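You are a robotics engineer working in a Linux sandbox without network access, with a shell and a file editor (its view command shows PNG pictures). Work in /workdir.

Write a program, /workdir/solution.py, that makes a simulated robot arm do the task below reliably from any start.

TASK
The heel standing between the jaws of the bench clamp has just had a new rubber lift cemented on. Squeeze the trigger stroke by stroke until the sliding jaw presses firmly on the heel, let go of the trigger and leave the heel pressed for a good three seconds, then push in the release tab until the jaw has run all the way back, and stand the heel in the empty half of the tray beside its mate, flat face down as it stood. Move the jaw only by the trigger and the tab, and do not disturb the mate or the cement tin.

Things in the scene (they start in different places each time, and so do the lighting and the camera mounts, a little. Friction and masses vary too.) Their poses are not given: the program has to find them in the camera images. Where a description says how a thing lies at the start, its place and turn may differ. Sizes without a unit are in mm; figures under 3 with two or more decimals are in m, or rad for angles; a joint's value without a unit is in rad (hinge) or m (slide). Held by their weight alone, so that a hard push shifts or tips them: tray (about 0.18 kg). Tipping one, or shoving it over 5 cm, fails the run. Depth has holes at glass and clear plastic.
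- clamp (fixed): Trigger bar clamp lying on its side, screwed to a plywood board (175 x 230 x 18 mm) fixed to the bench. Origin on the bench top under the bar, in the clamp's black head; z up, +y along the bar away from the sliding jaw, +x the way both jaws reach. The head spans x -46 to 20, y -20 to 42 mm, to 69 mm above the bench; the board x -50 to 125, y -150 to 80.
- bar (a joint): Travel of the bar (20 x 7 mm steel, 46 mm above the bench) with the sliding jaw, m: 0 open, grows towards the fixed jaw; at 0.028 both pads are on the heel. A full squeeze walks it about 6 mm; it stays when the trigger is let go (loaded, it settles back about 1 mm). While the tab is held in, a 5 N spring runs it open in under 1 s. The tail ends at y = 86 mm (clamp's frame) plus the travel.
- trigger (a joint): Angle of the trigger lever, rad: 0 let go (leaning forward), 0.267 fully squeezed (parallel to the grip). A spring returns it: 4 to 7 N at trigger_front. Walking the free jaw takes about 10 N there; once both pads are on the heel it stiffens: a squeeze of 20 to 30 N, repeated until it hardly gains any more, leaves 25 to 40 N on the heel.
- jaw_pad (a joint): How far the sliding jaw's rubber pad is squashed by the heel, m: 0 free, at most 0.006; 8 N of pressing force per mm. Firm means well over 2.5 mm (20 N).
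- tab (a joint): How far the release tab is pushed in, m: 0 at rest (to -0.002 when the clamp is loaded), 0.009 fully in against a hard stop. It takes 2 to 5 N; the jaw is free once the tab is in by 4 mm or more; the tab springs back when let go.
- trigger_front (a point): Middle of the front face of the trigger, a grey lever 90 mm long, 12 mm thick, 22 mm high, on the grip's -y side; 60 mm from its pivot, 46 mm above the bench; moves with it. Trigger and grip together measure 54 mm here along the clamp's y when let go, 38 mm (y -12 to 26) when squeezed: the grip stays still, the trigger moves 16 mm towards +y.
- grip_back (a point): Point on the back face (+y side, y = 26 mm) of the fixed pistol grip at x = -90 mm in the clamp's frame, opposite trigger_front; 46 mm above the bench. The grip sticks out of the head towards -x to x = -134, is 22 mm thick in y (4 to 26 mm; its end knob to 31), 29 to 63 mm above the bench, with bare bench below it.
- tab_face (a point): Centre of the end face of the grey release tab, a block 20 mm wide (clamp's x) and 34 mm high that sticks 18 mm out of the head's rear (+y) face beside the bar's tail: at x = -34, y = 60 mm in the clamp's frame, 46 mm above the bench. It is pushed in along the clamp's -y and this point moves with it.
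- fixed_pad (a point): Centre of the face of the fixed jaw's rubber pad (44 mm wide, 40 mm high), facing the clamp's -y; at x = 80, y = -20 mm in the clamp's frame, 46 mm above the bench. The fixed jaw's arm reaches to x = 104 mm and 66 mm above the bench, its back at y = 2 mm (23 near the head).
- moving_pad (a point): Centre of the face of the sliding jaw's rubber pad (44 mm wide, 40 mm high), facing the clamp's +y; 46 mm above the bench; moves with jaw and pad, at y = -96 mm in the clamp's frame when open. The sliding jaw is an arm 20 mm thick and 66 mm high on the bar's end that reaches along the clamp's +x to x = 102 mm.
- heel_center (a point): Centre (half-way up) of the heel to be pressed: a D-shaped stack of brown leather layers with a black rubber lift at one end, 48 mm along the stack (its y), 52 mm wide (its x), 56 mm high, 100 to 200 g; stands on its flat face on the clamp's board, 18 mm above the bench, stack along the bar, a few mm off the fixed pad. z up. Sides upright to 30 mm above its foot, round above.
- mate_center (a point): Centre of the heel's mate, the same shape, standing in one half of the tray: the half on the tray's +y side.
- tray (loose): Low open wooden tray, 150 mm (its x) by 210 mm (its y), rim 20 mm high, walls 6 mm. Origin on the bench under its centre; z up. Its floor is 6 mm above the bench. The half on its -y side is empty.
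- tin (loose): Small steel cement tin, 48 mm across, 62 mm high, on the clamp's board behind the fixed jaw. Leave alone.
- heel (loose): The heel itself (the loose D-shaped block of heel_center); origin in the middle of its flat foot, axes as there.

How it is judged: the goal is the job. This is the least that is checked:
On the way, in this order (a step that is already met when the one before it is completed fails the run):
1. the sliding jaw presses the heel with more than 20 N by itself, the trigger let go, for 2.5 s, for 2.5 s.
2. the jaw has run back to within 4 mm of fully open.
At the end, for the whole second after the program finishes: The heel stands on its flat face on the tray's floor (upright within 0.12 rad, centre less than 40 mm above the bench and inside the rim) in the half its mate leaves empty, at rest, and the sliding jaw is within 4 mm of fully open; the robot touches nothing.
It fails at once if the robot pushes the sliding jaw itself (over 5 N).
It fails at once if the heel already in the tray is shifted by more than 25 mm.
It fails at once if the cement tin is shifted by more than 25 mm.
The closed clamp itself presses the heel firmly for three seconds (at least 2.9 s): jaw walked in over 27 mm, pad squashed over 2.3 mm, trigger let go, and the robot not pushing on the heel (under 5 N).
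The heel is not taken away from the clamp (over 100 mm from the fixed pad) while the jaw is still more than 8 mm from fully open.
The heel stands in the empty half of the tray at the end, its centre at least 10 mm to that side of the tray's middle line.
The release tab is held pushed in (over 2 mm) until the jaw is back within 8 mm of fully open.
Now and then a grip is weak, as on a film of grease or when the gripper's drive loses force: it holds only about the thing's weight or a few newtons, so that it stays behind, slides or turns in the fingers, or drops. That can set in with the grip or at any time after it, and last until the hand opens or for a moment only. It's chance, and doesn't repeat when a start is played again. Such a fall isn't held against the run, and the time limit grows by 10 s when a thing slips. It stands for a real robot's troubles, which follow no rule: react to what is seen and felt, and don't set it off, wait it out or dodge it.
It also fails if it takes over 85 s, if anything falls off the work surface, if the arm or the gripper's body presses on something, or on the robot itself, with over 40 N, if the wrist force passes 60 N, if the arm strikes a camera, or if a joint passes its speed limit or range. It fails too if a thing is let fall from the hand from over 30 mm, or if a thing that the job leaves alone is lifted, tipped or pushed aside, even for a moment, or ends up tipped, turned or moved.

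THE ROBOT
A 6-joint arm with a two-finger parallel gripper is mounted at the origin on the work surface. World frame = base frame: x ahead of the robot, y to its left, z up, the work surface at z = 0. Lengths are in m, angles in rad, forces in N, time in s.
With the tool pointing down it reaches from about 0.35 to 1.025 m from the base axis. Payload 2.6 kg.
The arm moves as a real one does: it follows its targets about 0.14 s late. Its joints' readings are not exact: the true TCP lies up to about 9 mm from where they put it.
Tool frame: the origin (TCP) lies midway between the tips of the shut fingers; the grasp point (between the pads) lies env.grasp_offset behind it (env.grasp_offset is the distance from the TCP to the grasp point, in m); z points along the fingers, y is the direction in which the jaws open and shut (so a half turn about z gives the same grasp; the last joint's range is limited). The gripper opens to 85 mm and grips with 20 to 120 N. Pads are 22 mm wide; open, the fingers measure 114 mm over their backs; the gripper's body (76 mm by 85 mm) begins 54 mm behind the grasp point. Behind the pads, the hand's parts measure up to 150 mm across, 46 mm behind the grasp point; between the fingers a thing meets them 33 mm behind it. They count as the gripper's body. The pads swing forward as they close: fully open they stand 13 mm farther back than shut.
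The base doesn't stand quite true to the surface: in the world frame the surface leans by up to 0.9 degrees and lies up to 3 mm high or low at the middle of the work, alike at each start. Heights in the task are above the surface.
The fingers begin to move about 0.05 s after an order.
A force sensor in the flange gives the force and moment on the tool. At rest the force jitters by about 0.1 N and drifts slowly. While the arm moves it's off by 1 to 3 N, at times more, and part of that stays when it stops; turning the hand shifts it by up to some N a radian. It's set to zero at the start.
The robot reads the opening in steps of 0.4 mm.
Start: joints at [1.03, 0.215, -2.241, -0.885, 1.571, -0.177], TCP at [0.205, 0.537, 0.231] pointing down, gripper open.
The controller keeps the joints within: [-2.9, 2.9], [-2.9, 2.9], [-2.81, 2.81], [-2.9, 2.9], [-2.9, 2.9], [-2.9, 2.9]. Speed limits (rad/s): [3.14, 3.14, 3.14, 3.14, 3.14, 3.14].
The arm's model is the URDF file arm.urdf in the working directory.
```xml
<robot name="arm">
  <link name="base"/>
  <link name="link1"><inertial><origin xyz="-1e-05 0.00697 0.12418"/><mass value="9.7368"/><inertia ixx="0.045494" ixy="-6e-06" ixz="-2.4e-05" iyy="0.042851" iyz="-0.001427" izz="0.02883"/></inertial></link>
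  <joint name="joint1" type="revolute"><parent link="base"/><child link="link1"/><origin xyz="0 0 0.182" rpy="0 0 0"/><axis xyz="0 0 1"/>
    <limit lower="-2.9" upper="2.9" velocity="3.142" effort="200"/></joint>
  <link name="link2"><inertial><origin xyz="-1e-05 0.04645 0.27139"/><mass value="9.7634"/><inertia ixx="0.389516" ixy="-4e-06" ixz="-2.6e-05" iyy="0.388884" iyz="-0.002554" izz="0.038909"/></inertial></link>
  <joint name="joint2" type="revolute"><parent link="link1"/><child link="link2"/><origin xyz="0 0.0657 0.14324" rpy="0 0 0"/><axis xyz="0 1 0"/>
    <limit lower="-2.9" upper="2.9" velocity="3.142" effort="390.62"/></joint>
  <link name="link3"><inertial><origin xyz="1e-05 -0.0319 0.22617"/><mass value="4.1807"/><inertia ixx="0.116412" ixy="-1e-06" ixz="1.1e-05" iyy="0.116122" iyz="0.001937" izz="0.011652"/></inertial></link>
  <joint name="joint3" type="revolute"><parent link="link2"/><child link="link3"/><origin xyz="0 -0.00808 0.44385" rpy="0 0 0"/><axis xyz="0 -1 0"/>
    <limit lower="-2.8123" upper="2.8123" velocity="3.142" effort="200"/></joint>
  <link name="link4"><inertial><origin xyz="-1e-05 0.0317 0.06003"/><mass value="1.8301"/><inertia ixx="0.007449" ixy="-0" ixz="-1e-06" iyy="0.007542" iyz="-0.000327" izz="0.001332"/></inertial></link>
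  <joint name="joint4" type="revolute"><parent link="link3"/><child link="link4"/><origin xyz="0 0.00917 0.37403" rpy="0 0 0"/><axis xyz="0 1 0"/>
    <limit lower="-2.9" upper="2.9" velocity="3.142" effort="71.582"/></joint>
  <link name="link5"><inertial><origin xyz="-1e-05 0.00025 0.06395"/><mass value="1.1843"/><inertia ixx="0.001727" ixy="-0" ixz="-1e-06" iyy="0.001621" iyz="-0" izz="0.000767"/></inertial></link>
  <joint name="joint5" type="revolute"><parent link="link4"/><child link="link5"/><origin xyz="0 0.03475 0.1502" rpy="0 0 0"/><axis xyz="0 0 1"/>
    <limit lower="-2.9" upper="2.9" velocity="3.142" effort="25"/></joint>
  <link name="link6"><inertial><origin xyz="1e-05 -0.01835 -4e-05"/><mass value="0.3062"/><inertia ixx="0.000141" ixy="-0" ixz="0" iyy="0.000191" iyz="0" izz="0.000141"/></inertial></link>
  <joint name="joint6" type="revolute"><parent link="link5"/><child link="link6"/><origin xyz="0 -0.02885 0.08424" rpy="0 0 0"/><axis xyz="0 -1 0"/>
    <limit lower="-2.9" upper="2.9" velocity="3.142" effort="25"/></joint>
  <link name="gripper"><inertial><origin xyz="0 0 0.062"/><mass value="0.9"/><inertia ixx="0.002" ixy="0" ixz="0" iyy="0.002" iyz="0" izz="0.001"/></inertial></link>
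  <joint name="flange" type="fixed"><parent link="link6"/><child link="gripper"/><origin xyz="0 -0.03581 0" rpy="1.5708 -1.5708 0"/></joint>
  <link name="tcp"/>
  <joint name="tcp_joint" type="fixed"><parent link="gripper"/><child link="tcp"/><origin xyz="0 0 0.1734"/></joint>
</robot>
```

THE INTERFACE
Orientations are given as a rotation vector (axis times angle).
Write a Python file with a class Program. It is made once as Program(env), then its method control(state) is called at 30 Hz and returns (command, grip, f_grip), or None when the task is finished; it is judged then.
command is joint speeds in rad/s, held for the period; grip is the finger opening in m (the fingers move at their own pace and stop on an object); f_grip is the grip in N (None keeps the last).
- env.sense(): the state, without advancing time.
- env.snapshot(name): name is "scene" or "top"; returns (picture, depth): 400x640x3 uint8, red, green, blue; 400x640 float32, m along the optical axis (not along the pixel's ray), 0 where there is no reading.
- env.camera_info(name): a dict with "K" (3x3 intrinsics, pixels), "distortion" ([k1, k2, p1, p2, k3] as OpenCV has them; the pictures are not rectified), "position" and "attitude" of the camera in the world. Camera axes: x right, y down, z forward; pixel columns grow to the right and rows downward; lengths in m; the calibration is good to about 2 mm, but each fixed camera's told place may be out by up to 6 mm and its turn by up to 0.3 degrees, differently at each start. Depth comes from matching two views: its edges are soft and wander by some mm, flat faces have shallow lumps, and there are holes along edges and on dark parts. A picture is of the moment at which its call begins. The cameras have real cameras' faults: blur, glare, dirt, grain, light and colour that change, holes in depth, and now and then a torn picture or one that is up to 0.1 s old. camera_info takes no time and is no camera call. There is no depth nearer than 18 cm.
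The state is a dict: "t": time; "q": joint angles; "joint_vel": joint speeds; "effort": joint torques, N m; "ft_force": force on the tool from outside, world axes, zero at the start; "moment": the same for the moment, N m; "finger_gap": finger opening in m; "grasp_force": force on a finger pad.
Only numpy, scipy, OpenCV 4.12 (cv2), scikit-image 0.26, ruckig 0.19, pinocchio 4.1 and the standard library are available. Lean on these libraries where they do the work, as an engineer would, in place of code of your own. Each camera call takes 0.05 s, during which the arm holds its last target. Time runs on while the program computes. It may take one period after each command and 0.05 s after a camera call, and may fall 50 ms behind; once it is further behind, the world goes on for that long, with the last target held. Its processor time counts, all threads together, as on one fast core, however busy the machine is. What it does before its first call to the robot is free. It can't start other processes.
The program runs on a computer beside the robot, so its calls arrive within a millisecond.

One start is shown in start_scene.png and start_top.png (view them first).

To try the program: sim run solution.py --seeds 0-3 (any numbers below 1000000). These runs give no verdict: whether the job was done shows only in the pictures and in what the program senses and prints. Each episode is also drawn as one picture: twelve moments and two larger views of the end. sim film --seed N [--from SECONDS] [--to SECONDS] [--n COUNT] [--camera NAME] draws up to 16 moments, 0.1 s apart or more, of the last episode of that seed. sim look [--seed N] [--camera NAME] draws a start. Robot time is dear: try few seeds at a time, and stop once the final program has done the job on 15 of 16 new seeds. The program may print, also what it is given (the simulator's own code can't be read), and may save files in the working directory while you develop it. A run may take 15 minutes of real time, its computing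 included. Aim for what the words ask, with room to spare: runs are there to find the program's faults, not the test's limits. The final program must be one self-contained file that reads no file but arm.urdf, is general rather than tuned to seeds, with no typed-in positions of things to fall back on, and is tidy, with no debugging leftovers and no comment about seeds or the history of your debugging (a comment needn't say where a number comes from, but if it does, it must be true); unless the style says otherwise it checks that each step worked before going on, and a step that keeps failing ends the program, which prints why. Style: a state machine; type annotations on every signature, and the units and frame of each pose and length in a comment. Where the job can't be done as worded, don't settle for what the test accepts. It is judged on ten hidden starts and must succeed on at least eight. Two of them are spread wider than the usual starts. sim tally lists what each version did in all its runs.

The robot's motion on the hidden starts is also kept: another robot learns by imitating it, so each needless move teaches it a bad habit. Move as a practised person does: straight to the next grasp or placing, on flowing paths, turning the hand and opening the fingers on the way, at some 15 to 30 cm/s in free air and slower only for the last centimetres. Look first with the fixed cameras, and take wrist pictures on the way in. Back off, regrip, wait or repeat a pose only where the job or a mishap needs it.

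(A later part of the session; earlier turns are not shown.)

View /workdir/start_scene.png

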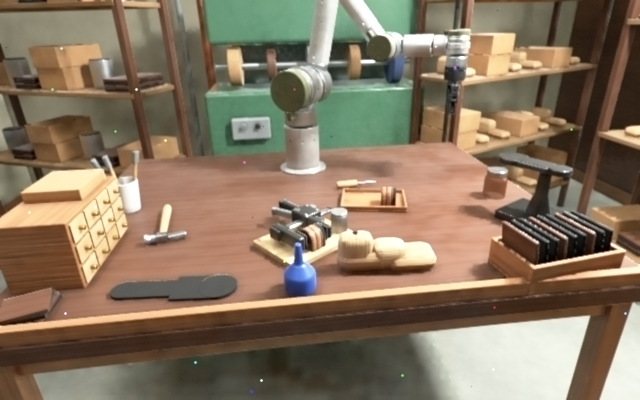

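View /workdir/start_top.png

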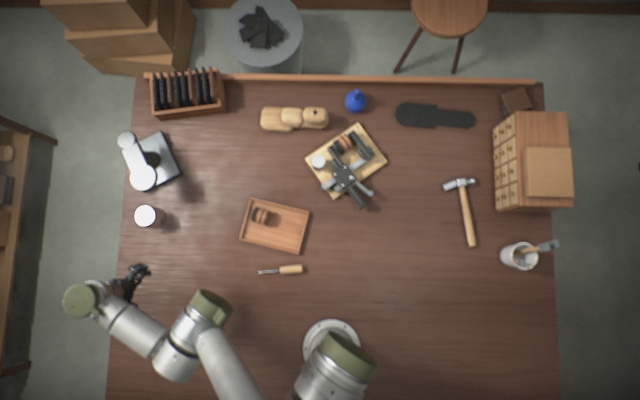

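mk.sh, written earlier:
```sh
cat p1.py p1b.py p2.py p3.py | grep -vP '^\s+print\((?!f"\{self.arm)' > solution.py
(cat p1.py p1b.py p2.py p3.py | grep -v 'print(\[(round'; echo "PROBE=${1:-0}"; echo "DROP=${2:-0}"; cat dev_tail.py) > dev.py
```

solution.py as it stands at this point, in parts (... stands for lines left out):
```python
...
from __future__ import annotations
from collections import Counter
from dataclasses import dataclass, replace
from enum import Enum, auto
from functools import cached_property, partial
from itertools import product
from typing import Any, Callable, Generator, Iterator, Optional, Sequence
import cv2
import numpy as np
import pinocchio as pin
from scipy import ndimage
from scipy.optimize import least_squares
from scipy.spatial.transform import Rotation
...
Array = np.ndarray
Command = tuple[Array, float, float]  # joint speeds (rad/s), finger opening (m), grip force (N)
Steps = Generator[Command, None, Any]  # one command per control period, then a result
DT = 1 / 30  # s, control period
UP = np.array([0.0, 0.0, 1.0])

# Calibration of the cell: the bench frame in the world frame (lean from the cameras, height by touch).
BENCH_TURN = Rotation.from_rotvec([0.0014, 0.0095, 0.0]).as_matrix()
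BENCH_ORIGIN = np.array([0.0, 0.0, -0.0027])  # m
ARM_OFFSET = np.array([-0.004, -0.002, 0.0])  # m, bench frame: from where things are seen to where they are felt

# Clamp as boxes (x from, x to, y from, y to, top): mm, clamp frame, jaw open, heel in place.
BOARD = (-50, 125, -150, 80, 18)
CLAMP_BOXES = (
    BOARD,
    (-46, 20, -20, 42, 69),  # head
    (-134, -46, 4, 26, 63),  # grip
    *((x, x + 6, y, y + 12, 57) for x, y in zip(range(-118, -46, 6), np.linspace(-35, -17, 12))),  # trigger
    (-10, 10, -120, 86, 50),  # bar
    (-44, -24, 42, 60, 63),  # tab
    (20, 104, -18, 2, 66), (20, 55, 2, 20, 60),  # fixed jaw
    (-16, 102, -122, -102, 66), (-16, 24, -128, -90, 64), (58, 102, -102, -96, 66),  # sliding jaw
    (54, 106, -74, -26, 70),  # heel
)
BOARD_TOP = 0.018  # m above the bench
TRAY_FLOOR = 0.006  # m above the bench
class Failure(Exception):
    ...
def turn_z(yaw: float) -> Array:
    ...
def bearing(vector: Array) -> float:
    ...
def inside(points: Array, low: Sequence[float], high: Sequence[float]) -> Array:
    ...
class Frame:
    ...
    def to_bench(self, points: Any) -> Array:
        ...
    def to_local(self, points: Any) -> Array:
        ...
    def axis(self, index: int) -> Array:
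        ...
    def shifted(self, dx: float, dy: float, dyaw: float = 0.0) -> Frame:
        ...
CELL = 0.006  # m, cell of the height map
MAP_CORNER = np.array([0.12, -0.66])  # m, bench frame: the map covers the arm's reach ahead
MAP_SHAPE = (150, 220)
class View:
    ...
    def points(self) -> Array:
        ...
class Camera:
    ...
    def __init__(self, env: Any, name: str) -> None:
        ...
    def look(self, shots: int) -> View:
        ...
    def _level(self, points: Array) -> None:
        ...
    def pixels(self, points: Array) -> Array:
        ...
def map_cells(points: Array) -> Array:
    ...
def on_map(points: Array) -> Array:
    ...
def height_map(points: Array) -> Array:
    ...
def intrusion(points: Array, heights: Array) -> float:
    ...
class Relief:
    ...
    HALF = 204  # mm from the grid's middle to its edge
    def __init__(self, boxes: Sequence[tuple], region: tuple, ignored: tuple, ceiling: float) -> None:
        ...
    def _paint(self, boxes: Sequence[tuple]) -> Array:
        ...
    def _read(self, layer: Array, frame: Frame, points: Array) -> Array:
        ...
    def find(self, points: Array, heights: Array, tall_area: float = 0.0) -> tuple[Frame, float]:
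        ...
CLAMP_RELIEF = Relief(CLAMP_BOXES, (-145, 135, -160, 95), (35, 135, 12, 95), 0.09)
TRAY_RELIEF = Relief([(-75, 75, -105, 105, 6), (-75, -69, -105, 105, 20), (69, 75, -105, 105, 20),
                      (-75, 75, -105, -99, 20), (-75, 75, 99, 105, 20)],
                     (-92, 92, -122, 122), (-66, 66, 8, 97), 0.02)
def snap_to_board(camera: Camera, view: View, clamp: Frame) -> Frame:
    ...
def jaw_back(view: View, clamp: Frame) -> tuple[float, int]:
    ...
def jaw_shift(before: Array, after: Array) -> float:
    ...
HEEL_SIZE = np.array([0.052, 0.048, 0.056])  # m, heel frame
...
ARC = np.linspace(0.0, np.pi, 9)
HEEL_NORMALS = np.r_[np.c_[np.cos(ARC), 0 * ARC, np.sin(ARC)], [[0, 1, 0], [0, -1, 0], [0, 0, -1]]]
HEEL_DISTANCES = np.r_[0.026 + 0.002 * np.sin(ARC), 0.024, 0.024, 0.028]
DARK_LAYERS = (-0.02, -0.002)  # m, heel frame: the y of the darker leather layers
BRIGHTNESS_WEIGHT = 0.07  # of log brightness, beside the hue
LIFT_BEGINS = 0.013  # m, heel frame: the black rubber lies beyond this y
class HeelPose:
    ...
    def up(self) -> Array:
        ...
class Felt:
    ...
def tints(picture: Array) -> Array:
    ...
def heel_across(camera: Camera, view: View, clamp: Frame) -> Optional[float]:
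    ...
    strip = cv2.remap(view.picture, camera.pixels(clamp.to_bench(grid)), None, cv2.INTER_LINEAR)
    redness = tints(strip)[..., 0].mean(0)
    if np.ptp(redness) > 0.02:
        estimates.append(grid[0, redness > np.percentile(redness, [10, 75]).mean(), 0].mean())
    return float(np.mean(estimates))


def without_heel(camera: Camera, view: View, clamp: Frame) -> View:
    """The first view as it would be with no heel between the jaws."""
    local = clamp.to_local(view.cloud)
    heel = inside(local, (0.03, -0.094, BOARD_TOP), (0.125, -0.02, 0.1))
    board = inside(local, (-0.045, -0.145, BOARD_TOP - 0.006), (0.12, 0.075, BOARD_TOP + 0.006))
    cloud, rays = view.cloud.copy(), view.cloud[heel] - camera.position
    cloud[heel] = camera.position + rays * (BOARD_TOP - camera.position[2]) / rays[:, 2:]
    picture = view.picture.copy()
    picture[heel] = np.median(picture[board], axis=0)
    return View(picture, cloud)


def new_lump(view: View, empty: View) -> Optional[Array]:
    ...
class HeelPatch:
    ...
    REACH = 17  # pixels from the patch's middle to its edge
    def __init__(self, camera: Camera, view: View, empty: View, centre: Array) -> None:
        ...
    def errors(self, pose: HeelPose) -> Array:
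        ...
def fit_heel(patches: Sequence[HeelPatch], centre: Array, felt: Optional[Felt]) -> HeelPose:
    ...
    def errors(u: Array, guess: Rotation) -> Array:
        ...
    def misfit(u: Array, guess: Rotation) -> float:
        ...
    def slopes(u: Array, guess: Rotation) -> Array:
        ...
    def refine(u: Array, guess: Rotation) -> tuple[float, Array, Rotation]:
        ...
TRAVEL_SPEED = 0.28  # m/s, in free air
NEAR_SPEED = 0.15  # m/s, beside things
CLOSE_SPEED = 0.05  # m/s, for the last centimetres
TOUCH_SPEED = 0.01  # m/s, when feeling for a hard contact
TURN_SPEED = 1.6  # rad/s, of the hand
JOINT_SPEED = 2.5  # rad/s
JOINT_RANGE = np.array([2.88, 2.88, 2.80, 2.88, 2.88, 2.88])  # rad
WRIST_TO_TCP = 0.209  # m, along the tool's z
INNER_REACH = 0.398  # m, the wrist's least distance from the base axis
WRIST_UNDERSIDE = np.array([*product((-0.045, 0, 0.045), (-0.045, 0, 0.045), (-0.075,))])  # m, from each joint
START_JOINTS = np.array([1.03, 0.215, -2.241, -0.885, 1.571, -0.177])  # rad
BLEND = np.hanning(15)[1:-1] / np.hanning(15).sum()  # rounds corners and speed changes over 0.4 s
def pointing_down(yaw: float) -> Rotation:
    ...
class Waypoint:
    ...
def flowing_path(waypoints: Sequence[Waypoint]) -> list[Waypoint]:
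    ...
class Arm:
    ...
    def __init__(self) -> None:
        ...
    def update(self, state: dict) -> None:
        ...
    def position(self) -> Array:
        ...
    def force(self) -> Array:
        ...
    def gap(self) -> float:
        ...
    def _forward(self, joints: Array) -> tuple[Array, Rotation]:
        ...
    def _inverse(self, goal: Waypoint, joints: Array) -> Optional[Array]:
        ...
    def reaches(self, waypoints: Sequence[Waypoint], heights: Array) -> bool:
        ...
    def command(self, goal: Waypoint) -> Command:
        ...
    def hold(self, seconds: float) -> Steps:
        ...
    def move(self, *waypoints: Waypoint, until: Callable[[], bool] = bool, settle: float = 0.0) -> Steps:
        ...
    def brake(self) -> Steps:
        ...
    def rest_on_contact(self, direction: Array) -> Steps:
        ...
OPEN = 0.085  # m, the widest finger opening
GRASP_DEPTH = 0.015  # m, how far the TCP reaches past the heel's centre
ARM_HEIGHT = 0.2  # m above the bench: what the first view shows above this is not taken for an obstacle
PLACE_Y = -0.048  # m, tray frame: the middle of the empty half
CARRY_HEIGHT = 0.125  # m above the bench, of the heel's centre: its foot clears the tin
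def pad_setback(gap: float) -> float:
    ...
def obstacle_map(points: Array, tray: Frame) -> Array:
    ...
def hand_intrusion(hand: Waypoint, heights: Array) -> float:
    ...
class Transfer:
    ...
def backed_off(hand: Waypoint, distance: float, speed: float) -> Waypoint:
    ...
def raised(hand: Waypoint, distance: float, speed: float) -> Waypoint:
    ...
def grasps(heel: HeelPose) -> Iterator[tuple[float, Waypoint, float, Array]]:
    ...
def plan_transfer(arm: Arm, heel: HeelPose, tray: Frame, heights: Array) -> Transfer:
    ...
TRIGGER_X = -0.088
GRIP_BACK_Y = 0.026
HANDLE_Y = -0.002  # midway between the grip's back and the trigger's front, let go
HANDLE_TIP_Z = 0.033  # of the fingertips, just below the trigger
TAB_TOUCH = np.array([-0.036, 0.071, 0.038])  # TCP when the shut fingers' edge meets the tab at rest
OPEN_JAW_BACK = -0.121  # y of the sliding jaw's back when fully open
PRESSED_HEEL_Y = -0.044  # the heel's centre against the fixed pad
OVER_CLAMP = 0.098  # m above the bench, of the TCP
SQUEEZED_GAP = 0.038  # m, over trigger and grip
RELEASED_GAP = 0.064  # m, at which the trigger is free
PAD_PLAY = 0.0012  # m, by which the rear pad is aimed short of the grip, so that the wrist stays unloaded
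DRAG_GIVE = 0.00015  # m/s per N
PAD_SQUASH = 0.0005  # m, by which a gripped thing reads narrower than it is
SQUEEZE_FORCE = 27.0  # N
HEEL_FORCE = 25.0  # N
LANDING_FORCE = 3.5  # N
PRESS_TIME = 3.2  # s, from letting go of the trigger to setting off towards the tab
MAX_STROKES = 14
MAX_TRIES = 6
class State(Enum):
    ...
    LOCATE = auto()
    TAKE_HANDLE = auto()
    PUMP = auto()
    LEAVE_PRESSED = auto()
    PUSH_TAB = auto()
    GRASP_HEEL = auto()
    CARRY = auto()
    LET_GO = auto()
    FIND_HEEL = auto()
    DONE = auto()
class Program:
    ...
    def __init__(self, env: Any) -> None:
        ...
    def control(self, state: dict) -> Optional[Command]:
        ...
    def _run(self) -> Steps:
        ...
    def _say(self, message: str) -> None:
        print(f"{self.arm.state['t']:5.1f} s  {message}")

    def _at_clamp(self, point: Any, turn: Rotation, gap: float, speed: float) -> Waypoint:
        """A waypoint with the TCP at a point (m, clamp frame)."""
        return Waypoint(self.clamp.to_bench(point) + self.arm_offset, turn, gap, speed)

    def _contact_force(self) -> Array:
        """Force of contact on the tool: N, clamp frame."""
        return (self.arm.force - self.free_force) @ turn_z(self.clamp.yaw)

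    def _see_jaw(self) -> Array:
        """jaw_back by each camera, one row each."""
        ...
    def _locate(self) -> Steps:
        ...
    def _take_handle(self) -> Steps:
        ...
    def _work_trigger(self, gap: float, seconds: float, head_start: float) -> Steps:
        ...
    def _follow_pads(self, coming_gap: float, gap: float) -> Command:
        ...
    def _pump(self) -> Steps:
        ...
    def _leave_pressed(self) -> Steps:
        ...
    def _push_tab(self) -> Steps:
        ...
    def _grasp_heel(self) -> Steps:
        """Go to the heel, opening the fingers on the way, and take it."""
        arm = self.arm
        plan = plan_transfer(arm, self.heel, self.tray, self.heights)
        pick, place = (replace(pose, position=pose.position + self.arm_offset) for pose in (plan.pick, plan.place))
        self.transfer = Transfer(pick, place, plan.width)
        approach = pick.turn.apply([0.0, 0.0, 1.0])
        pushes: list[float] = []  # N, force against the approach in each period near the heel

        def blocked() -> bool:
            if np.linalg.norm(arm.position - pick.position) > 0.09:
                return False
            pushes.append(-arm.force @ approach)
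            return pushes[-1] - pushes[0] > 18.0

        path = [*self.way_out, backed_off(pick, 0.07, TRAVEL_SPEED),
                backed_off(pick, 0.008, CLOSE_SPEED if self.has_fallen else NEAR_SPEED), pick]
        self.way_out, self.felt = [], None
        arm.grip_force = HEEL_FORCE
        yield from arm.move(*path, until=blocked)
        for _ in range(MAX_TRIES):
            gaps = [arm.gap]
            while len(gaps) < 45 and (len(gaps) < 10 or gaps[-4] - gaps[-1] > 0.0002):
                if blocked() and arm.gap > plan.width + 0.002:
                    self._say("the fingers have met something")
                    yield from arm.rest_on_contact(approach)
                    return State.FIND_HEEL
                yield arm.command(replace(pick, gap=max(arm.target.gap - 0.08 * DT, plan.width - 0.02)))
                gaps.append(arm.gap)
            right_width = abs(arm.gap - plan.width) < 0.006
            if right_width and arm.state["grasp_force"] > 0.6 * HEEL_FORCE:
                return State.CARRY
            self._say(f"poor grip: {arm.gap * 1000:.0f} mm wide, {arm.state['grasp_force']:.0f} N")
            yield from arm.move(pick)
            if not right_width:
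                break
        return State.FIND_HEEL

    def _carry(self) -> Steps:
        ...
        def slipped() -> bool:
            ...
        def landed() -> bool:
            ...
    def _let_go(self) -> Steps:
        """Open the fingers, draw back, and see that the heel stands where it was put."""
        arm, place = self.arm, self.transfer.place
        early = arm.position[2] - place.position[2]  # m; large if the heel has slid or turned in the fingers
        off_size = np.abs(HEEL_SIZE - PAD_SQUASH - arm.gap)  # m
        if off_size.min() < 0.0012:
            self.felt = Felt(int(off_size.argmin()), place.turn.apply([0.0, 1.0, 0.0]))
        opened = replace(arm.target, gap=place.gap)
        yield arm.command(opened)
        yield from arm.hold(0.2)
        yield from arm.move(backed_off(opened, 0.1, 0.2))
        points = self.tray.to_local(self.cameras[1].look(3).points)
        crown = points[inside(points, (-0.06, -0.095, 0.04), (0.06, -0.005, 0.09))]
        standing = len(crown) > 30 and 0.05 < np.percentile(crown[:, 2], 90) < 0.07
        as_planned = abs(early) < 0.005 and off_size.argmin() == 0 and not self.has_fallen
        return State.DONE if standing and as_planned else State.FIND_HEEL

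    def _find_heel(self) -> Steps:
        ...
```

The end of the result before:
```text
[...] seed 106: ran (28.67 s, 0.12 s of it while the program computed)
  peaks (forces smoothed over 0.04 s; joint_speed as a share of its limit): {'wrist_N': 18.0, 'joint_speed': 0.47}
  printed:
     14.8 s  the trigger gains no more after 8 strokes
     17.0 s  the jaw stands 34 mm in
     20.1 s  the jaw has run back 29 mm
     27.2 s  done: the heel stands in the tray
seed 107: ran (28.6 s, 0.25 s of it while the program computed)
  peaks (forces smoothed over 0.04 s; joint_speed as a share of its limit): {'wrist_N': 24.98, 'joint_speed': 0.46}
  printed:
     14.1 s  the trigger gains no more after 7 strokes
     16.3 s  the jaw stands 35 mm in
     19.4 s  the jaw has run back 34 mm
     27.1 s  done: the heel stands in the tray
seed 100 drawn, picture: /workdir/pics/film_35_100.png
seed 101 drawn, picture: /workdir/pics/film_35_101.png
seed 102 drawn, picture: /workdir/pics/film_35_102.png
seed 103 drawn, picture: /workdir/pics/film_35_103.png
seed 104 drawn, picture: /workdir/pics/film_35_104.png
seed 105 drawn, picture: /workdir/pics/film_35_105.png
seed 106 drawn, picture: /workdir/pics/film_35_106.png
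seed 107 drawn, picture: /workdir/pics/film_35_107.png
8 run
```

```bash
cd /workdir; sim run dev.py --seeds 103,105; python3 -c "
import cv2,numpy as np
a=[cv2.resize(cv2.imread('pics/film_35_%d.png'%i)[830:1010,740:1140],None,fx=2,fy=2,interpolation=cv2.INTER_CUBIC) for i in range(100,108)]
cv2.imwrite('pics/b.png',np.vstack([np.hstack(a[k:k+2]) for k in range(0,8,2)]))"
```

View /workdir/pics/b.png

```text
seed 103: ran (29.43 s, 0.18 s of it while the program computed)
  peaks (forces smoothed over 0.04 s; joint_speed as a share of its limit): {'wrist_N': 28.17, 'joint_speed': 0.47}
  printed:
    across 0.0818 0.005534290835591573 0.0026739925949961422
    1 0.037442 26.93880558013916 [ 1.1 11.4  0.7] 0.0204917520649414
    2 0.037442 29.575827419757843 [ 1.3 -3.8 -6.4] 0.02014466640651154
    3 0.037442 29.219820499420166 [ 0.9 -4.4 -5.9] 0.020186033254656933
    4 0.037442 29.620869755744934 [-2.2 -2.4 -0.8] 0.02019634420945634
    5 0.040916 26.911370675079525 [-1.  -0.9 -1.9] 0.020211780920070147
    6 0.045162 26.52328323572874 [-0.8 -4.7 -1.6] 0.02027063980239941
    7 0.046706 25.523178298026323 [-2.1 -0.2  5.4] 0.020187746007753065
    8 0.047092 25.695614386349916 [-1.3  3.5  4.4] 0.020306938191418024
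     15.4 s  the trigger gains no more after 8 strokes
    shift [0.028  0.0261] [0.97 0.93]
    [-1.176e-01  4.440e+02 -1.248e-01  5.160e+02] [-8.96e-02  4.29e+02 -9.87e-02  4.79e+02] 0.0304629803438784
     17.6 s  the jaw stands 30 mm in
    tab [-0.03549959  0.06158099  0.03814644]
    shift [-0.0313 -0.0313] [0.97 0.98]
     20.8 s  the jaw has run back 31 mm
    early 0.004744748664609912 0.051338
    crown 71 0.0518118729303062
     28.0 s  done: the heel stands in the tray
    key 333613 [ 0.589 -0.111  0.146  0.422  0.219 -0.238]
seed 105: ran (30.86 s, 0.68 s of it while the program computed)
  peaks (forces smoothed over 0.04 s; joint_speed as a share of its limit): {'wrist_N': 27.16, 'joint_speed': 0.47}
  printed:
    across 0.0751 0.0051934037280625366 0.002625573476069428
    1 0.037442 28.482194244861603 [ 0.4 11.1  2.1] 0.021445773131144128
    2 0.037442 30.01418888568878 [-3.2 -2.7  0.8] 0.021105941635259726
    3 0.037442 29.467681646347046 [-2.9 -2.3  0. ] 0.021102510027511973
    4 0.037442 26.877648532390594 [-4.2 -1.6  3. ] 0.021129711146094105
    5 0.041688 26.802410865202546 [-3.9 -1.3  3.1] 0.02111676923958576
    6 0.045934 26.410110611468554 [-3.7 -4.   4.9] 0.021075521006003677
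    7 0.044776 27.81553041189909 [  1.9  -4.2 -11.1] 0.021167947639239064
     14.1 s  the trigger gains no more after 7 strokes
    shift [0.0274 0.0279] [0.98 0.94]
    [-1.123e-01  4.420e+02 -1.214e-01  4.380e+02] [-8.49e-02  4.31e+02 -9.35e-02  4.13e+02] 0.03641447718823876
     16.4 s  the jaw stands 36 mm in
    tab [-0.03583947  0.06190932  0.03749567]
    shift [-0.0343 -0.0359] [0.96 0.85]
     19.4 s  the jaw has run back 35 mm
    early 0.002484448401648069 0.051338
    crown 71 0.04916494864227583
    heel [ 0.005 -0.046  0.027] [-0.086  0.39   0.027] [[1.0, 0.02, 0.0], [-0.02, 1.0, 0.0], [-0.0, -0.0, 1.0]]
     28.6 s  done: the heel stands in the tray
    key 318867 [ 0.568 -0.033  0.26   0.381  0.368 -0.009]
seed 103 drawn, picture: /workdir/pics/film_37_103.png
seed 105 drawn, picture: /workdir/pics/film_37_105.png
2 run
```

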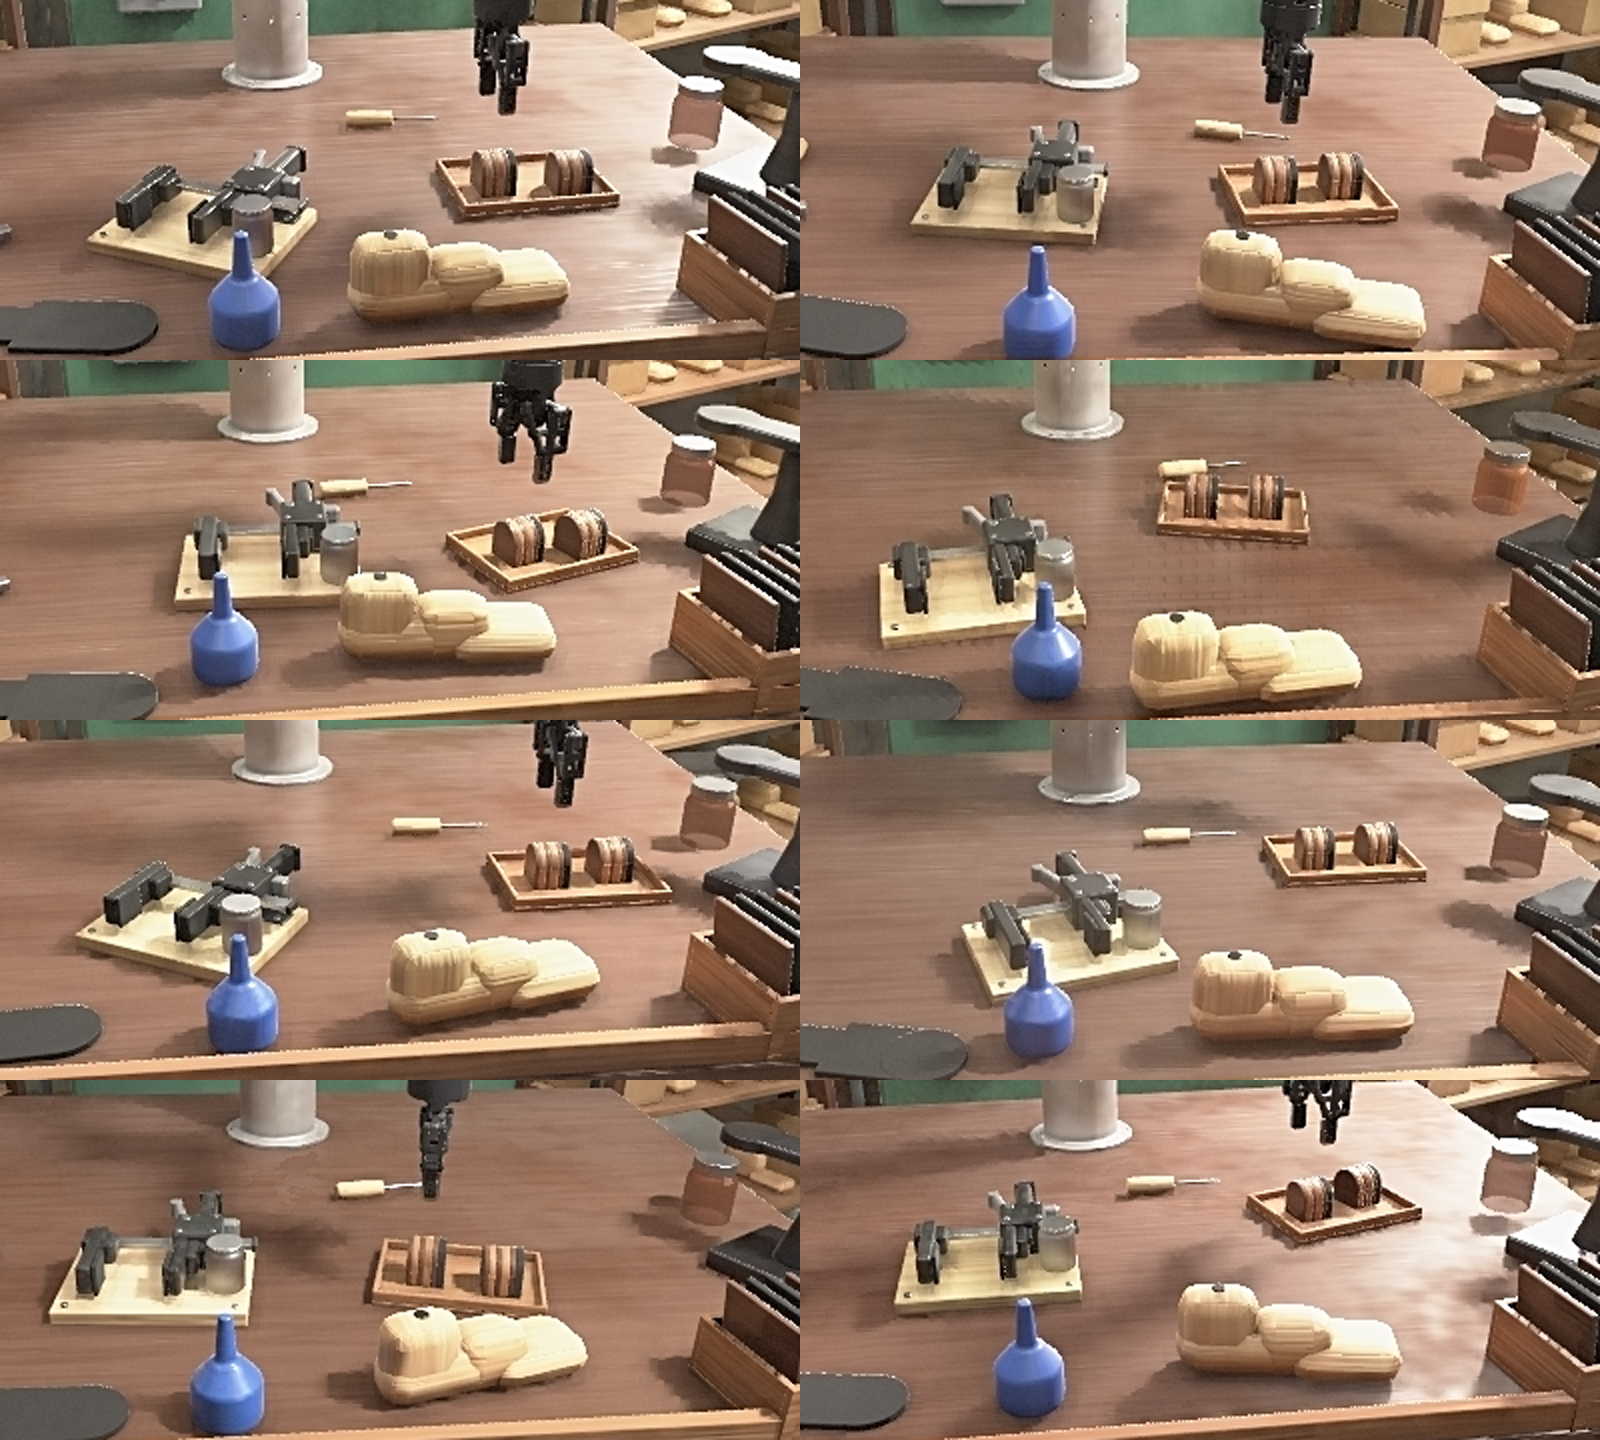

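```bash
cd /workdir; python3 - <<'E'
def rep(s,a,b): assert a in s,a; return s.replace(a,b)
s=open('p1.py').read()
s=rep(s,"\n# Clamp as boxes","REACH_SLOPE = 0.015  # m per m: the true TCP rises above its reading as the arm reaches out\nMID_REACH = 0.6  # m from the base axis, where the two agree\n\n# Clamp as boxes")
open('p1.py','w').write(s)
s=open('p1b.py').read()
s=rep(s,"def without_heel",'''def heel_beside_mate(view: View, tray: Frame) -> bool:
    """Whether the tray's -y half shows a thing as tall as the mate in its +y half."""
    points = tray.to_local(view.points)
    heel, mate = (points[inside(points, (-0.075, y, 0.03), (0.075, y + 0.09, 0.09)), 2] for y in (-0.095, 0.015))
    return min(len(heel), len(mate)) > 30 and bool(abs(np.percentile(heel, 90) - np.percentile(mate, 90)) < 0.012)


def without_heel''')
open('p1b.py','w').write(s)
s=open('p3.py').read()
a=s.index("        points = self.tray.to_local(self.cameras[1]");b=s.index("        as_planned =")
s=s[:a]+"        standing = heel_beside_mate(self.cameras[1].look(3), self.tray)\n"+s[b:]
s=rep(s,"abs(early) < 0.005","abs(early) < 0.006")
s=rep(s,"(replace(pose, position=pose.position + self.arm_offset) for pose in (plan.pick, plan.place))","self._corrected(plan.pick), self._corrected(plan.place)")
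s=rep(s,"    def _contact_force",'''    def _corrected(self, pose: Waypoint) -> Waypoint:
        """The pose to command so that the hand arrives at a pose planned from the pictures."""
        rise = REACH_SLOPE * (np.hypot(*pose.position[:2]) - MID_REACH)  # m
        return replace(pose, position=pose.position + self.arm_offset - rise * UP)

    def _contact_force''')
open('p3.py','w').write(s)
E
sh mk.sh; awk 'length>120' solution.py; sed -n '1,/- the job/p' solution.py | sed -n '1,60p;255,400p'
```

```bash
cd /workdir; sim run solution.py --seeds 200-207; sim run solution.py --seeds 208-215
```

```text
"""Press a heel in a trigger clamp, release it and stand it in the tray beside its mate.

Units are m, rad, s and N unless a comment says otherwise. Frames:
  world  the arm's base frame
  bench  the world frame tilted and shifted so that z is the height above the bench top
  clamp, tray, heel  as in the task description
  tool   origin at the TCP, z along the fingers, y the way the jaws open
"""
from __future__ import annotations

from collections import Counter
from dataclasses import dataclass, replace
from enum import Enum, auto
from functools import cached_property, partial
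from itertools import product
from typing import Any, Callable, Generator, Iterator, Optional, Sequence

import cv2
import numpy as np
import pinocchio as pin
from scipy import ndimage
from scipy.optimize import least_squares
from scipy.spatial.transform import Rotation

cv2.setNumThreads(1)

Array = np.ndarray
Command = tuple[Array, float, float]  # joint speeds (rad/s), finger opening (m), grip force (N)
Steps = Generator[Command, None, Any]  # one command per control period, then a result

DT = 1 / 30  # s, control period
UP = np.array([0.0, 0.0, 1.0])

# Calibration of the cell: the bench frame in the world frame (lean from the cameras, height by touch).
BENCH_TURN = Rotation.from_rotvec([0.0014, 0.0095, 0.0]).as_matrix()
BENCH_ORIGIN = np.array([0.0, 0.0, -0.0027])  # m
ARM_OFFSET = np.array([-0.004, -0.002, 0.0])  # m, bench frame: from where things are seen to where they are felt
REACH_SLOPE = 0.015  # m per m: the true TCP rises above its reading as the arm reaches out
MID_REACH = 0.6  # m from the base axis, where the two agree

# Clamp as boxes (x from, x to, y from, y to, top): mm, clamp frame, jaw open, heel in place.
BOARD = (-50, 125, -150, 80, 18)
CLAMP_BOXES = (
    BOARD,
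    (-46, 20, -20, 42, 69),  # head
    (-134, -46, 4, 26, 63),  # grip
    *((x, x + 6, y, y + 12, 57) for x, y in zip(range(-118, -46, 6), np.linspace(-35, -17, 12))),  # trigger
    (-10, 10, -120, 86, 50),  # bar
    (-44, -24, 42, 60, 63),  # tab
    (20, 104, -18, 2, 66), (20, 55, 2, 20, 60),  # fixed jaw
    (-16, 102, -122, -102, 66), (-16, 24, -128, -90, 64), (58, 102, -102, -96, 66),  # sliding jaw
    (54, 106, -74, -26, 70),  # heel
)
BOARD_TOP = 0.018  # m above the bench
TRAY_FLOOR = 0.006  # m above the bench


class Failure(Exception):
    """The job cannot go on; the message says why."""

    x0, x1, y0, y1, top = np.array(BOARD) / 1000
    stretches = (((x1, y0), (x1, y1), (1, 0)), ((x0, y0), (x1, y0), (0, -1)),  # ends and outward normal
                 ((x0, y0), (x0, -0.03), (-1, 0)), ((x0, 0.05), (x0, y1), (-1, 0)),
                 ((x0, y1), (-0.015, y1), (0, 1)), ((0.02, y1), (x1, y1), (0, 1)))
    spots, normals = [], []  # m, clamp frame
    for start, end, normal in stretches:
        along = np.linspace((*start, top), (*end, top), int(np.hypot(*np.subtract(end, start)) / 0.003))[2:-2]
        spots.extend(along)
        normals.extend([(*normal, 0)] * len(along))
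    spots, normals = np.array(spots), np.array(normals, float)
    # Where the camera sees the board's side, the outline lies between its top and bottom edges.
    spots[((clamp.to_local(camera.position) - spots) * normals).sum(1) > 0, 2] = top * 0.75
    across = np.arange(-0.009, 0.0091, 0.0005)
    pixels = camera.pixels(clamp.to_bench(spots[:, None] + across[:, None] * normals[:, None]))
    profiles = cv2.remap(view.picture, pixels, None, cv2.INTER_CUBIC)
    offsets = across[ndimage.gaussian_filter(profiles[..., 1], (0.7, 3), order=(0, 1), mode="nearest").argmin(1)]
    # Unknowns: shift in x and y, turn, and how far glare swells the outline.
    design = np.c_[normals[:, :2], np.cross(spots, normals)[:, 2], np.ones(len(spots))]
    fit = least_squares(lambda u: design @ u - offsets, np.zeros(4), lambda u: design,
                        loss="soft_l1", f_scale=0.0005)
    return clamp.shifted(*fit.x[:3])


def jaw_back(view: View, clamp: Frame) -> tuple[float, int]:
    """Where the sliding jaw's back is (y, m, clamp frame), and how many points show the strip it runs in."""
    points = clamp.to_local(view.points)
    strip = points[inside(points, (0.028, -0.145, 0.0), (0.098, -0.06, 0.09))]
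    high = np.sort(strip[strip[:, 2] > 0.045, 1])
    return (float(high[5:30].mean()), len(strip)) if len(high) >= 30 else (np.nan, 0)


def jaw_shift(before: Array, after: Array) -> float:
    """How far (m, clamp's y) the jaw moved between two sets of jaw_back, by the cameras that saw it well."""
    share = np.minimum(before[:, 1], after[:, 1]) / np.maximum(np.maximum(before[:, 1], after[:, 1]), 1)
    if share.max() < 0.2:
        raise Failure("neither camera sees the sliding jaw")
    return float((after - before)[share > 0.8 * share.max(), 0].mean())


HEEL_SIZE = np.array([0.052, 0.048, 0.056])  # m, heel frame
# The heel's faces as outward normals and distances from its centre (m, heel frame).
ARC = np.linspace(0.0, np.pi, 9)
HEEL_NORMALS = np.r_[np.c_[np.cos(ARC), 0 * ARC, np.sin(ARC)], [[0, 1, 0], [0, -1, 0], [0, 0, -1]]]
HEEL_DISTANCES = np.r_[0.026 + 0.002 * np.sin(ARC), 0.024, 0.024, 0.028]
DARK_LAYERS = (-0.02, -0.002)  # m, heel frame: the y of the darker leather layers
BRIGHTNESS_WEIGHT = 0.07  # of log brightness, beside the hue
LIFT_BEGINS = 0.013  # m, heel frame: the black rubber lies beyond this y


@dataclass(frozen=True)
class HeelPose:
    """Where the heel is."""
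    centre: Array  # m, bench frame
    turn: Rotation  # the heel's axes in the bench frame

    @property
    def up(self) -> Array:
        """The heel's z axis in the bench frame."""
        return self.turn.apply(UP)


@dataclass(frozen=True)
class Felt:
    """Which of the heel's axes lay between the pads, by its width, when it was put down."""
    axis: int
    direction: Array  # unit, bench frame


def tints(picture: Array) -> Array:
    """Redness, yellowness and a little of the brightness: a measure of colour that shadows hardly change."""
    red, green, blue = np.moveaxis(cv2.GaussianBlur(picture, (0, 0), 0.6), -1, 0)
    total = red + green + blue + 30
    return np.dstack([(red - green) / total, (green - blue) / total, BRIGHTNESS_WEIGHT * np.log(total)])


def heel_across(camera: Camera, view: View, clamp: Frame) -> Optional[float]:
    """The x (m, clamp frame) of the heel between the jaws, by height and colour; None if it is not there."""
    points = clamp.to_local(view.points)
    crown = points[inside(points, (0.035, -0.066, 0.05), (0.125, -0.036, 0.09))]
    if len(crown) < 20:
        return None
    estimates = [np.percentile(crown[:, 0], [10, 90]).mean()]
    grid = np.stack(np.meshgrid(np.arange(0.04, 0.12, 0.001), np.arange(-0.07, -0.044, 0.002), [0.034]), -1)[:, :, 0]
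    strip = cv2.remap(view.picture, camera.pixels(clamp.to_bench(grid)), None, cv2.INTER_LINEAR)
    redness = tints(strip)[..., 0].mean(0)
    if np.ptp(redness) > 0.02:
        estimates.append(grid[0, redness > np.percentile(redness, [10, 75]).mean(), 0].mean())
    return float(np.mean(estimates))


def heel_beside_mate(view: View, tray: Frame) -> bool:
    """Whether the tray's -y half shows a thing as tall as the mate in its +y half."""
    points = tray.to_local(view.points)
    heel, mate = (points[inside(points, (-0.075, y, 0.03), (0.075, y + 0.09, 0.09)), 2] for y in (-0.095, 0.015))
    return min(len(heel), len(mate)) > 30 and bool(abs(np.percentile(heel, 90) - np.percentile(mate, 90)) < 0.012)


def without_heel(camera: Camera, view: View, clamp: Frame) -> View:
    """The first view as it would be with no heel between the jaws."""
    local = clamp.to_local(view.cloud)
    heel = inside(local, (0.03, -0.094, BOARD_TOP), (0.125, -0.02, 0.1))
    board = inside(local, (-0.045, -0.145, BOARD_TOP - 0.006), (0.12, 0.075, BOARD_TOP + 0.006))
    cloud, rays = view.cloud.copy(), view.cloud[heel] - camera.position
    cloud[heel] = camera.position + rays * (BOARD_TOP - camera.position[2]) / rays[:, 2:]
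    picture = view.picture.copy()
    picture[heel] = np.median(picture[board], axis=0)
    return View(picture, cloud)


def new_lump(view: View, empty: View) -> Optional[Array]:
    """Rough centre (m, bench frame) of a heel-sized thing that the empty view does not show."""
    now, before = view.cloud[..., 2], empty.cloud[..., 2]  # m above the bench
    arm = ndimage.binary_dilation((now > 0.15) | (before > 0.15), iterations=4)
    rise = np.nan_to_num(now - before) * (on_map(view.cloud) & ~arm)
    labels, count = ndimage.label(ndimage.binary_opening(ndimage.binary_closing(rise > 0.02), np.ones((4, 4))))
    if not count:
        return None
    lump = view.cloud[(labels == 1 + np.argmax(ndimage.sum(rise, labels, np.arange(count) + 1))) & (rise > 0)]
    if len(lump) < 90:
        return None
    return np.r_[lump[:, :2].mean(0), np.percentile(lump[:, 2], 85) - 0.026]


class HeelPatch:
    """The pixels around the heel in one view, against which poses of the heel are tried."""
    REACH = 17  # pixels from the patch's middle to its edge

    def __init__(self, camera: Camera, view: View, empty: View, centre: Array) -> None:
        """centre is the heel's rough centre: m, bench frame."""
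        limit = np.array(view.cloud.shape[1::-1]) - self.REACH - 1
        column, row = np.clip(camera.pixels(centre).round().astype(int), self.REACH, limit)
        window = np.s_[row - self.REACH:row + self.REACH + 1, column - self.REACH:column + self.REACH + 1]
        self.origin, self.rays = camera.position, camera.rays[window] @ camera.turn.T  # bench frame
        # Depths (m) along the optical axis, cut off a little behind the heel.
        far = (centre - self.origin) @ camera.turn[:, 2] + 0.07
        self.depth = np.minimum((view.cloud[window] - self.origin) @ camera.turn[:, 2], far)
        self.empty_depth = np.fmin((empty.cloud[window] - self.origin) @ camera.turn[:, 2], far)
        self.colour, self.empty_colour = tints(view.picture[window]), tints(empty.picture[window])
        self.empty_colour += np.median(self.colour - self.empty_colour, axis=(0, 1))  # the light drifts
        # Every other pixel is enough, and those hidden by nearer things are left out.
        self.valid = (self.depth > far - 0.13) & (np.indices(self.depth.shape).sum(0) % 2 == 0)
        middle = self.colour[11:-11, 11:-11].reshape(-1, 3)
        body = self.depth < self.empty_depth - 0.03
        if body.sum() > 30:
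            middle = self.colour[body]
        self.leather = middle[middle[:, 0] >= np.percentile(middle[:, 0], 30)].mean(0)
```

```text
seed 200: ran (27.64 s, 0.26 s of it while the program computed)
  peaks (forces smoothed over 0.04 s; joint_speed as a share of its limit): {'wrist_N': 26.81, 'joint_speed': 0.47}
  printed:
     13.8 s  the trigger gains no more after 7 strokes
     16.0 s  the jaw stands 33 mm in
     19.1 s  the jaw has run back 32 mm
     26.2 s  done: the heel stands in the tray
seed 201: ran (28.79 s, 0.14 s of it while the program computed)
  peaks (forces smoothed over 0.04 s; joint_speed as a share of its limit): {'wrist_N': 25.37, 'joint_speed': 0.47}
  printed:
     14.9 s  the trigger gains no more after 8 strokes
     17.1 s  the jaw stands 37 mm in
     20.2 s  the jaw has run back 34 mm
     27.3 s  done: the heel stands in the tray
seed 202: ran (30.19 s, 0.17 s of it while the program computed)
  peaks (forces smoothed over 0.04 s; joint_speed as a share of its limit): {'wrist_N': 22.9, 'joint_speed': 0.47}
  printed:
     16.3 s  the trigger gains no more after 9 strokes
     18.5 s  the jaw stands 31 mm in
     21.6 s  the jaw has run back 31 mm
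     28.7 s  done: the heel stands in the tray
seed 203: ran (28.07 s, 0.16 s of it while the program computed)
  peaks (forces smoothed over 0.04 s; joint_speed as a share of its limit): {'wrist_N': 16.49, 'joint_speed': 0.48}
  printed:
     13.6 s  the trigger gains no more after 7 strokes
     15.8 s  the jaw stands 34 mm in
     19.0 s  the jaw has run back 35 mm
     26.6 s  done: the heel stands in the tray
seed 204: ran (29.84 s, 0.19 s of it while the program computed)
  peaks (forces smoothed over 0.04 s; joint_speed as a share of its limit): {'wrist_N': 30.67, 'joint_speed': 0.48}
  printed:
     15.1 s  the trigger gains no more after 8 strokes
     17.3 s  the jaw stands 33 mm in
     20.4 s  the jaw has run back 31 mm
     28.4 s  done: the heel stands in the tray
seed 205: ran (28.47 s, 0.22 s of it while the program computed)
  peaks (forces smoothed over 0.04 s; joint_speed as a share of its limit): {'wrist_N': 22.26, 'joint_speed': 0.47}
  printed:
     14.0 s  the trigger gains no more after 7 strokes
     16.2 s  the jaw stands 30 mm in
     19.3 s  the jaw has run back 32 mm
     27.0 s  done: the heel stands in the tray
seed 206: ran (29.25 s, 0.2 s of it while the program computed)
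  peaks (forces smoothed over 0.04 s; joint_speed as a share of its limit): {'wrist_N': 24.76, 'joint_speed': 0.47}
  printed:
     15.1 s  the trigger gains no more after 8 strokes
     17.3 s  the jaw stands 31 mm in
     20.4 s  the jaw has run back 33 mm
     27.8 s  done: the heel stands in the tray
seed 207: ran (29.69 s, 0.17 s of it while the program computed)
  peaks (forces smoothed over 0.04 s; joint_speed as a share of its limit): {'wrist_N': 25.46, 'joint_speed': 0.47}
  printed:
     15.1 s  the trigger gains no more after 8 strokes
     17.4 s  the jaw stands 32 mm in
     20.5 s  the jaw has run back 32 mm
     28.2 s  done: the heel stands in the tray
seed 200 drawn, picture: /workdir/pics/film_45_200.png
seed 201 drawn, picture: /workdir/pics/film_45_201.png
seed 202 drawn, picture: /workdir/pics/film_45_202.png
seed 203 drawn, picture: /workdir/pics/film_45_203.png
seed 204 drawn, picture: /workdir/pics/film_45_204.png
seed 205 drawn, picture: /workdir/pics/film_45_205.png
seed 206 drawn, picture: /workdir/pics/film_45_206.png
seed 207 drawn, picture: /workdir/pics/film_45_207.png
8 run
seed 208: ran (34.59 s, 0.61 s of it while the program computed)
  peaks (forces smoothed over 0.04 s; joint_speed as a share of its limit): {'wrist_N': 25.58, 'joint_speed': 0.47}
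  printed:
     13.7 s  the trigger gains no more after 7 strokes
     16.0 s  the jaw stands 33 mm in
     19.0 s  the jaw has run back 35 mm
     22.5 s  the heel has slipped from the fingers
     24.7 s  the heel has stayed in the clamp
     33.1 s  done: the heel stands in the tray
seed 209: ran (28.57 s, 0.28 s of it while the program computed)
  peaks (forces smoothed over 0.04 s; joint_speed as a share of its limit): {'wrist_N': 13.25, 'joint_speed': 0.49}
  printed:
     13.8 s  the trigger gains no more after 7 strokes
     16.1 s  the jaw stands 36 mm in
     19.1 s  the jaw has run back 32 mm
     27.1 s  done: the heel stands in the tray
seed 210: ran (30.57 s, 0.29 s of it while the program computed)
  peaks (forces smoothed over 0.04 s; joint_speed as a share of its limit): {'wrist_N': 17.65, 'joint_speed': 0.48}
  printed:
     16.2 s  the trigger gains no more after 9 strokes
     18.5 s  the jaw stands 31 mm in
     21.6 s  the jaw has run back 32 mm
     29.1 s  done: the heel stands in the tray
seed 211: ran (30.37 s, 0.25 s of it while the program computed)
  peaks (forces smoothed over 0.04 s; joint_speed as a share of its limit): {'wrist_N': 20.19, 'joint_speed': 0.47}
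  printed:
     15.3 s  the trigger gains no more after 8 strokes
     17.6 s  the jaw stands 32 mm in
     20.7 s  the jaw has run back 38 mm
     28.9 s  done: the heel stands in the tray
seed 212: ran (35.7 s, 0.58 s of it while the program computed)
  peaks (forces smoothed over 0.04 s; joint_speed as a share of its limit): {'wrist_N': 29.4, 'joint_speed': 0.47}
  printed:
     15.2 s  the trigger gains no more after 8 strokes
     17.5 s  the jaw stands 33 mm in
     20.5 s  the jaw has run back 31 mm
     24.0 s  the heel has slipped from the fingers
     26.3 s  the heel has stayed in the clamp
     34.2 s  done: the heel stands in the tray
seed 213: ran (35.98 s, 0.63 s of it while the program computed)
  peaks (forces smoothed over 0.04 s; joint_speed as a share of its limit): {'wrist_N': 16.01, 'joint_speed': 0.49}
  printed:
     14.9 s  the trigger gains no more after 8 strokes
     17.1 s  the jaw stands 34 mm in
     20.2 s  the jaw has run back 33 mm
     23.8 s  the heel has slipped from the fingers
     26.1 s  the heel has stayed in the clamp
     34.5 s  done: the heel stands in the tray
seed 214: ran (30.26 s, 0.21 s of it while the program computed)
  peaks (forces smoothed over 0.04 s; joint_speed as a share of its limit): {'wrist_N': 34.05, 'joint_speed': 0.48}
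  printed:
     15.7 s  the trigger gains no more after 8 strokes
     17.9 s  the jaw stands 31 mm in
     20.9 s  the jaw has run back 33 mm
     28.8 s  done: the heel stands in the tray
seed 215: ran (28.54 s, 0.19 s of it while the program computed)
  peaks (forces smoothed over 0.04 s; joint_speed as a share of its limit): {'wrist_N': 29.45, 'joint_speed': 0.46}
  printed:
     14.2 s  the trigger gains no more after 7 strokes
     16.4 s  the jaw stands 31 mm in
     19.5 s  the jaw has run back 31 mm
     27.1 s  done: the heel stands in the tray
seed 208 drawn, picture: /workdir/pics/film_53_208.png
seed 209 drawn, picture: /workdir/pics/film_53_209.png
seed 210 drawn, picture: /workdir/pics/film_53_210.png
seed 211 drawn, picture: /workdir/pics/film_53_211.png
seed 212 drawn, picture: /workdir/pics/film_53_212.png
seed 213 drawn, picture: /workdir/pics/film_53_213.png
seed 214 drawn, picture: /workdir/pics/film_53_214.png
seed 215 drawn, picture: /workdir/pics/film_53_215.png
8 run
```

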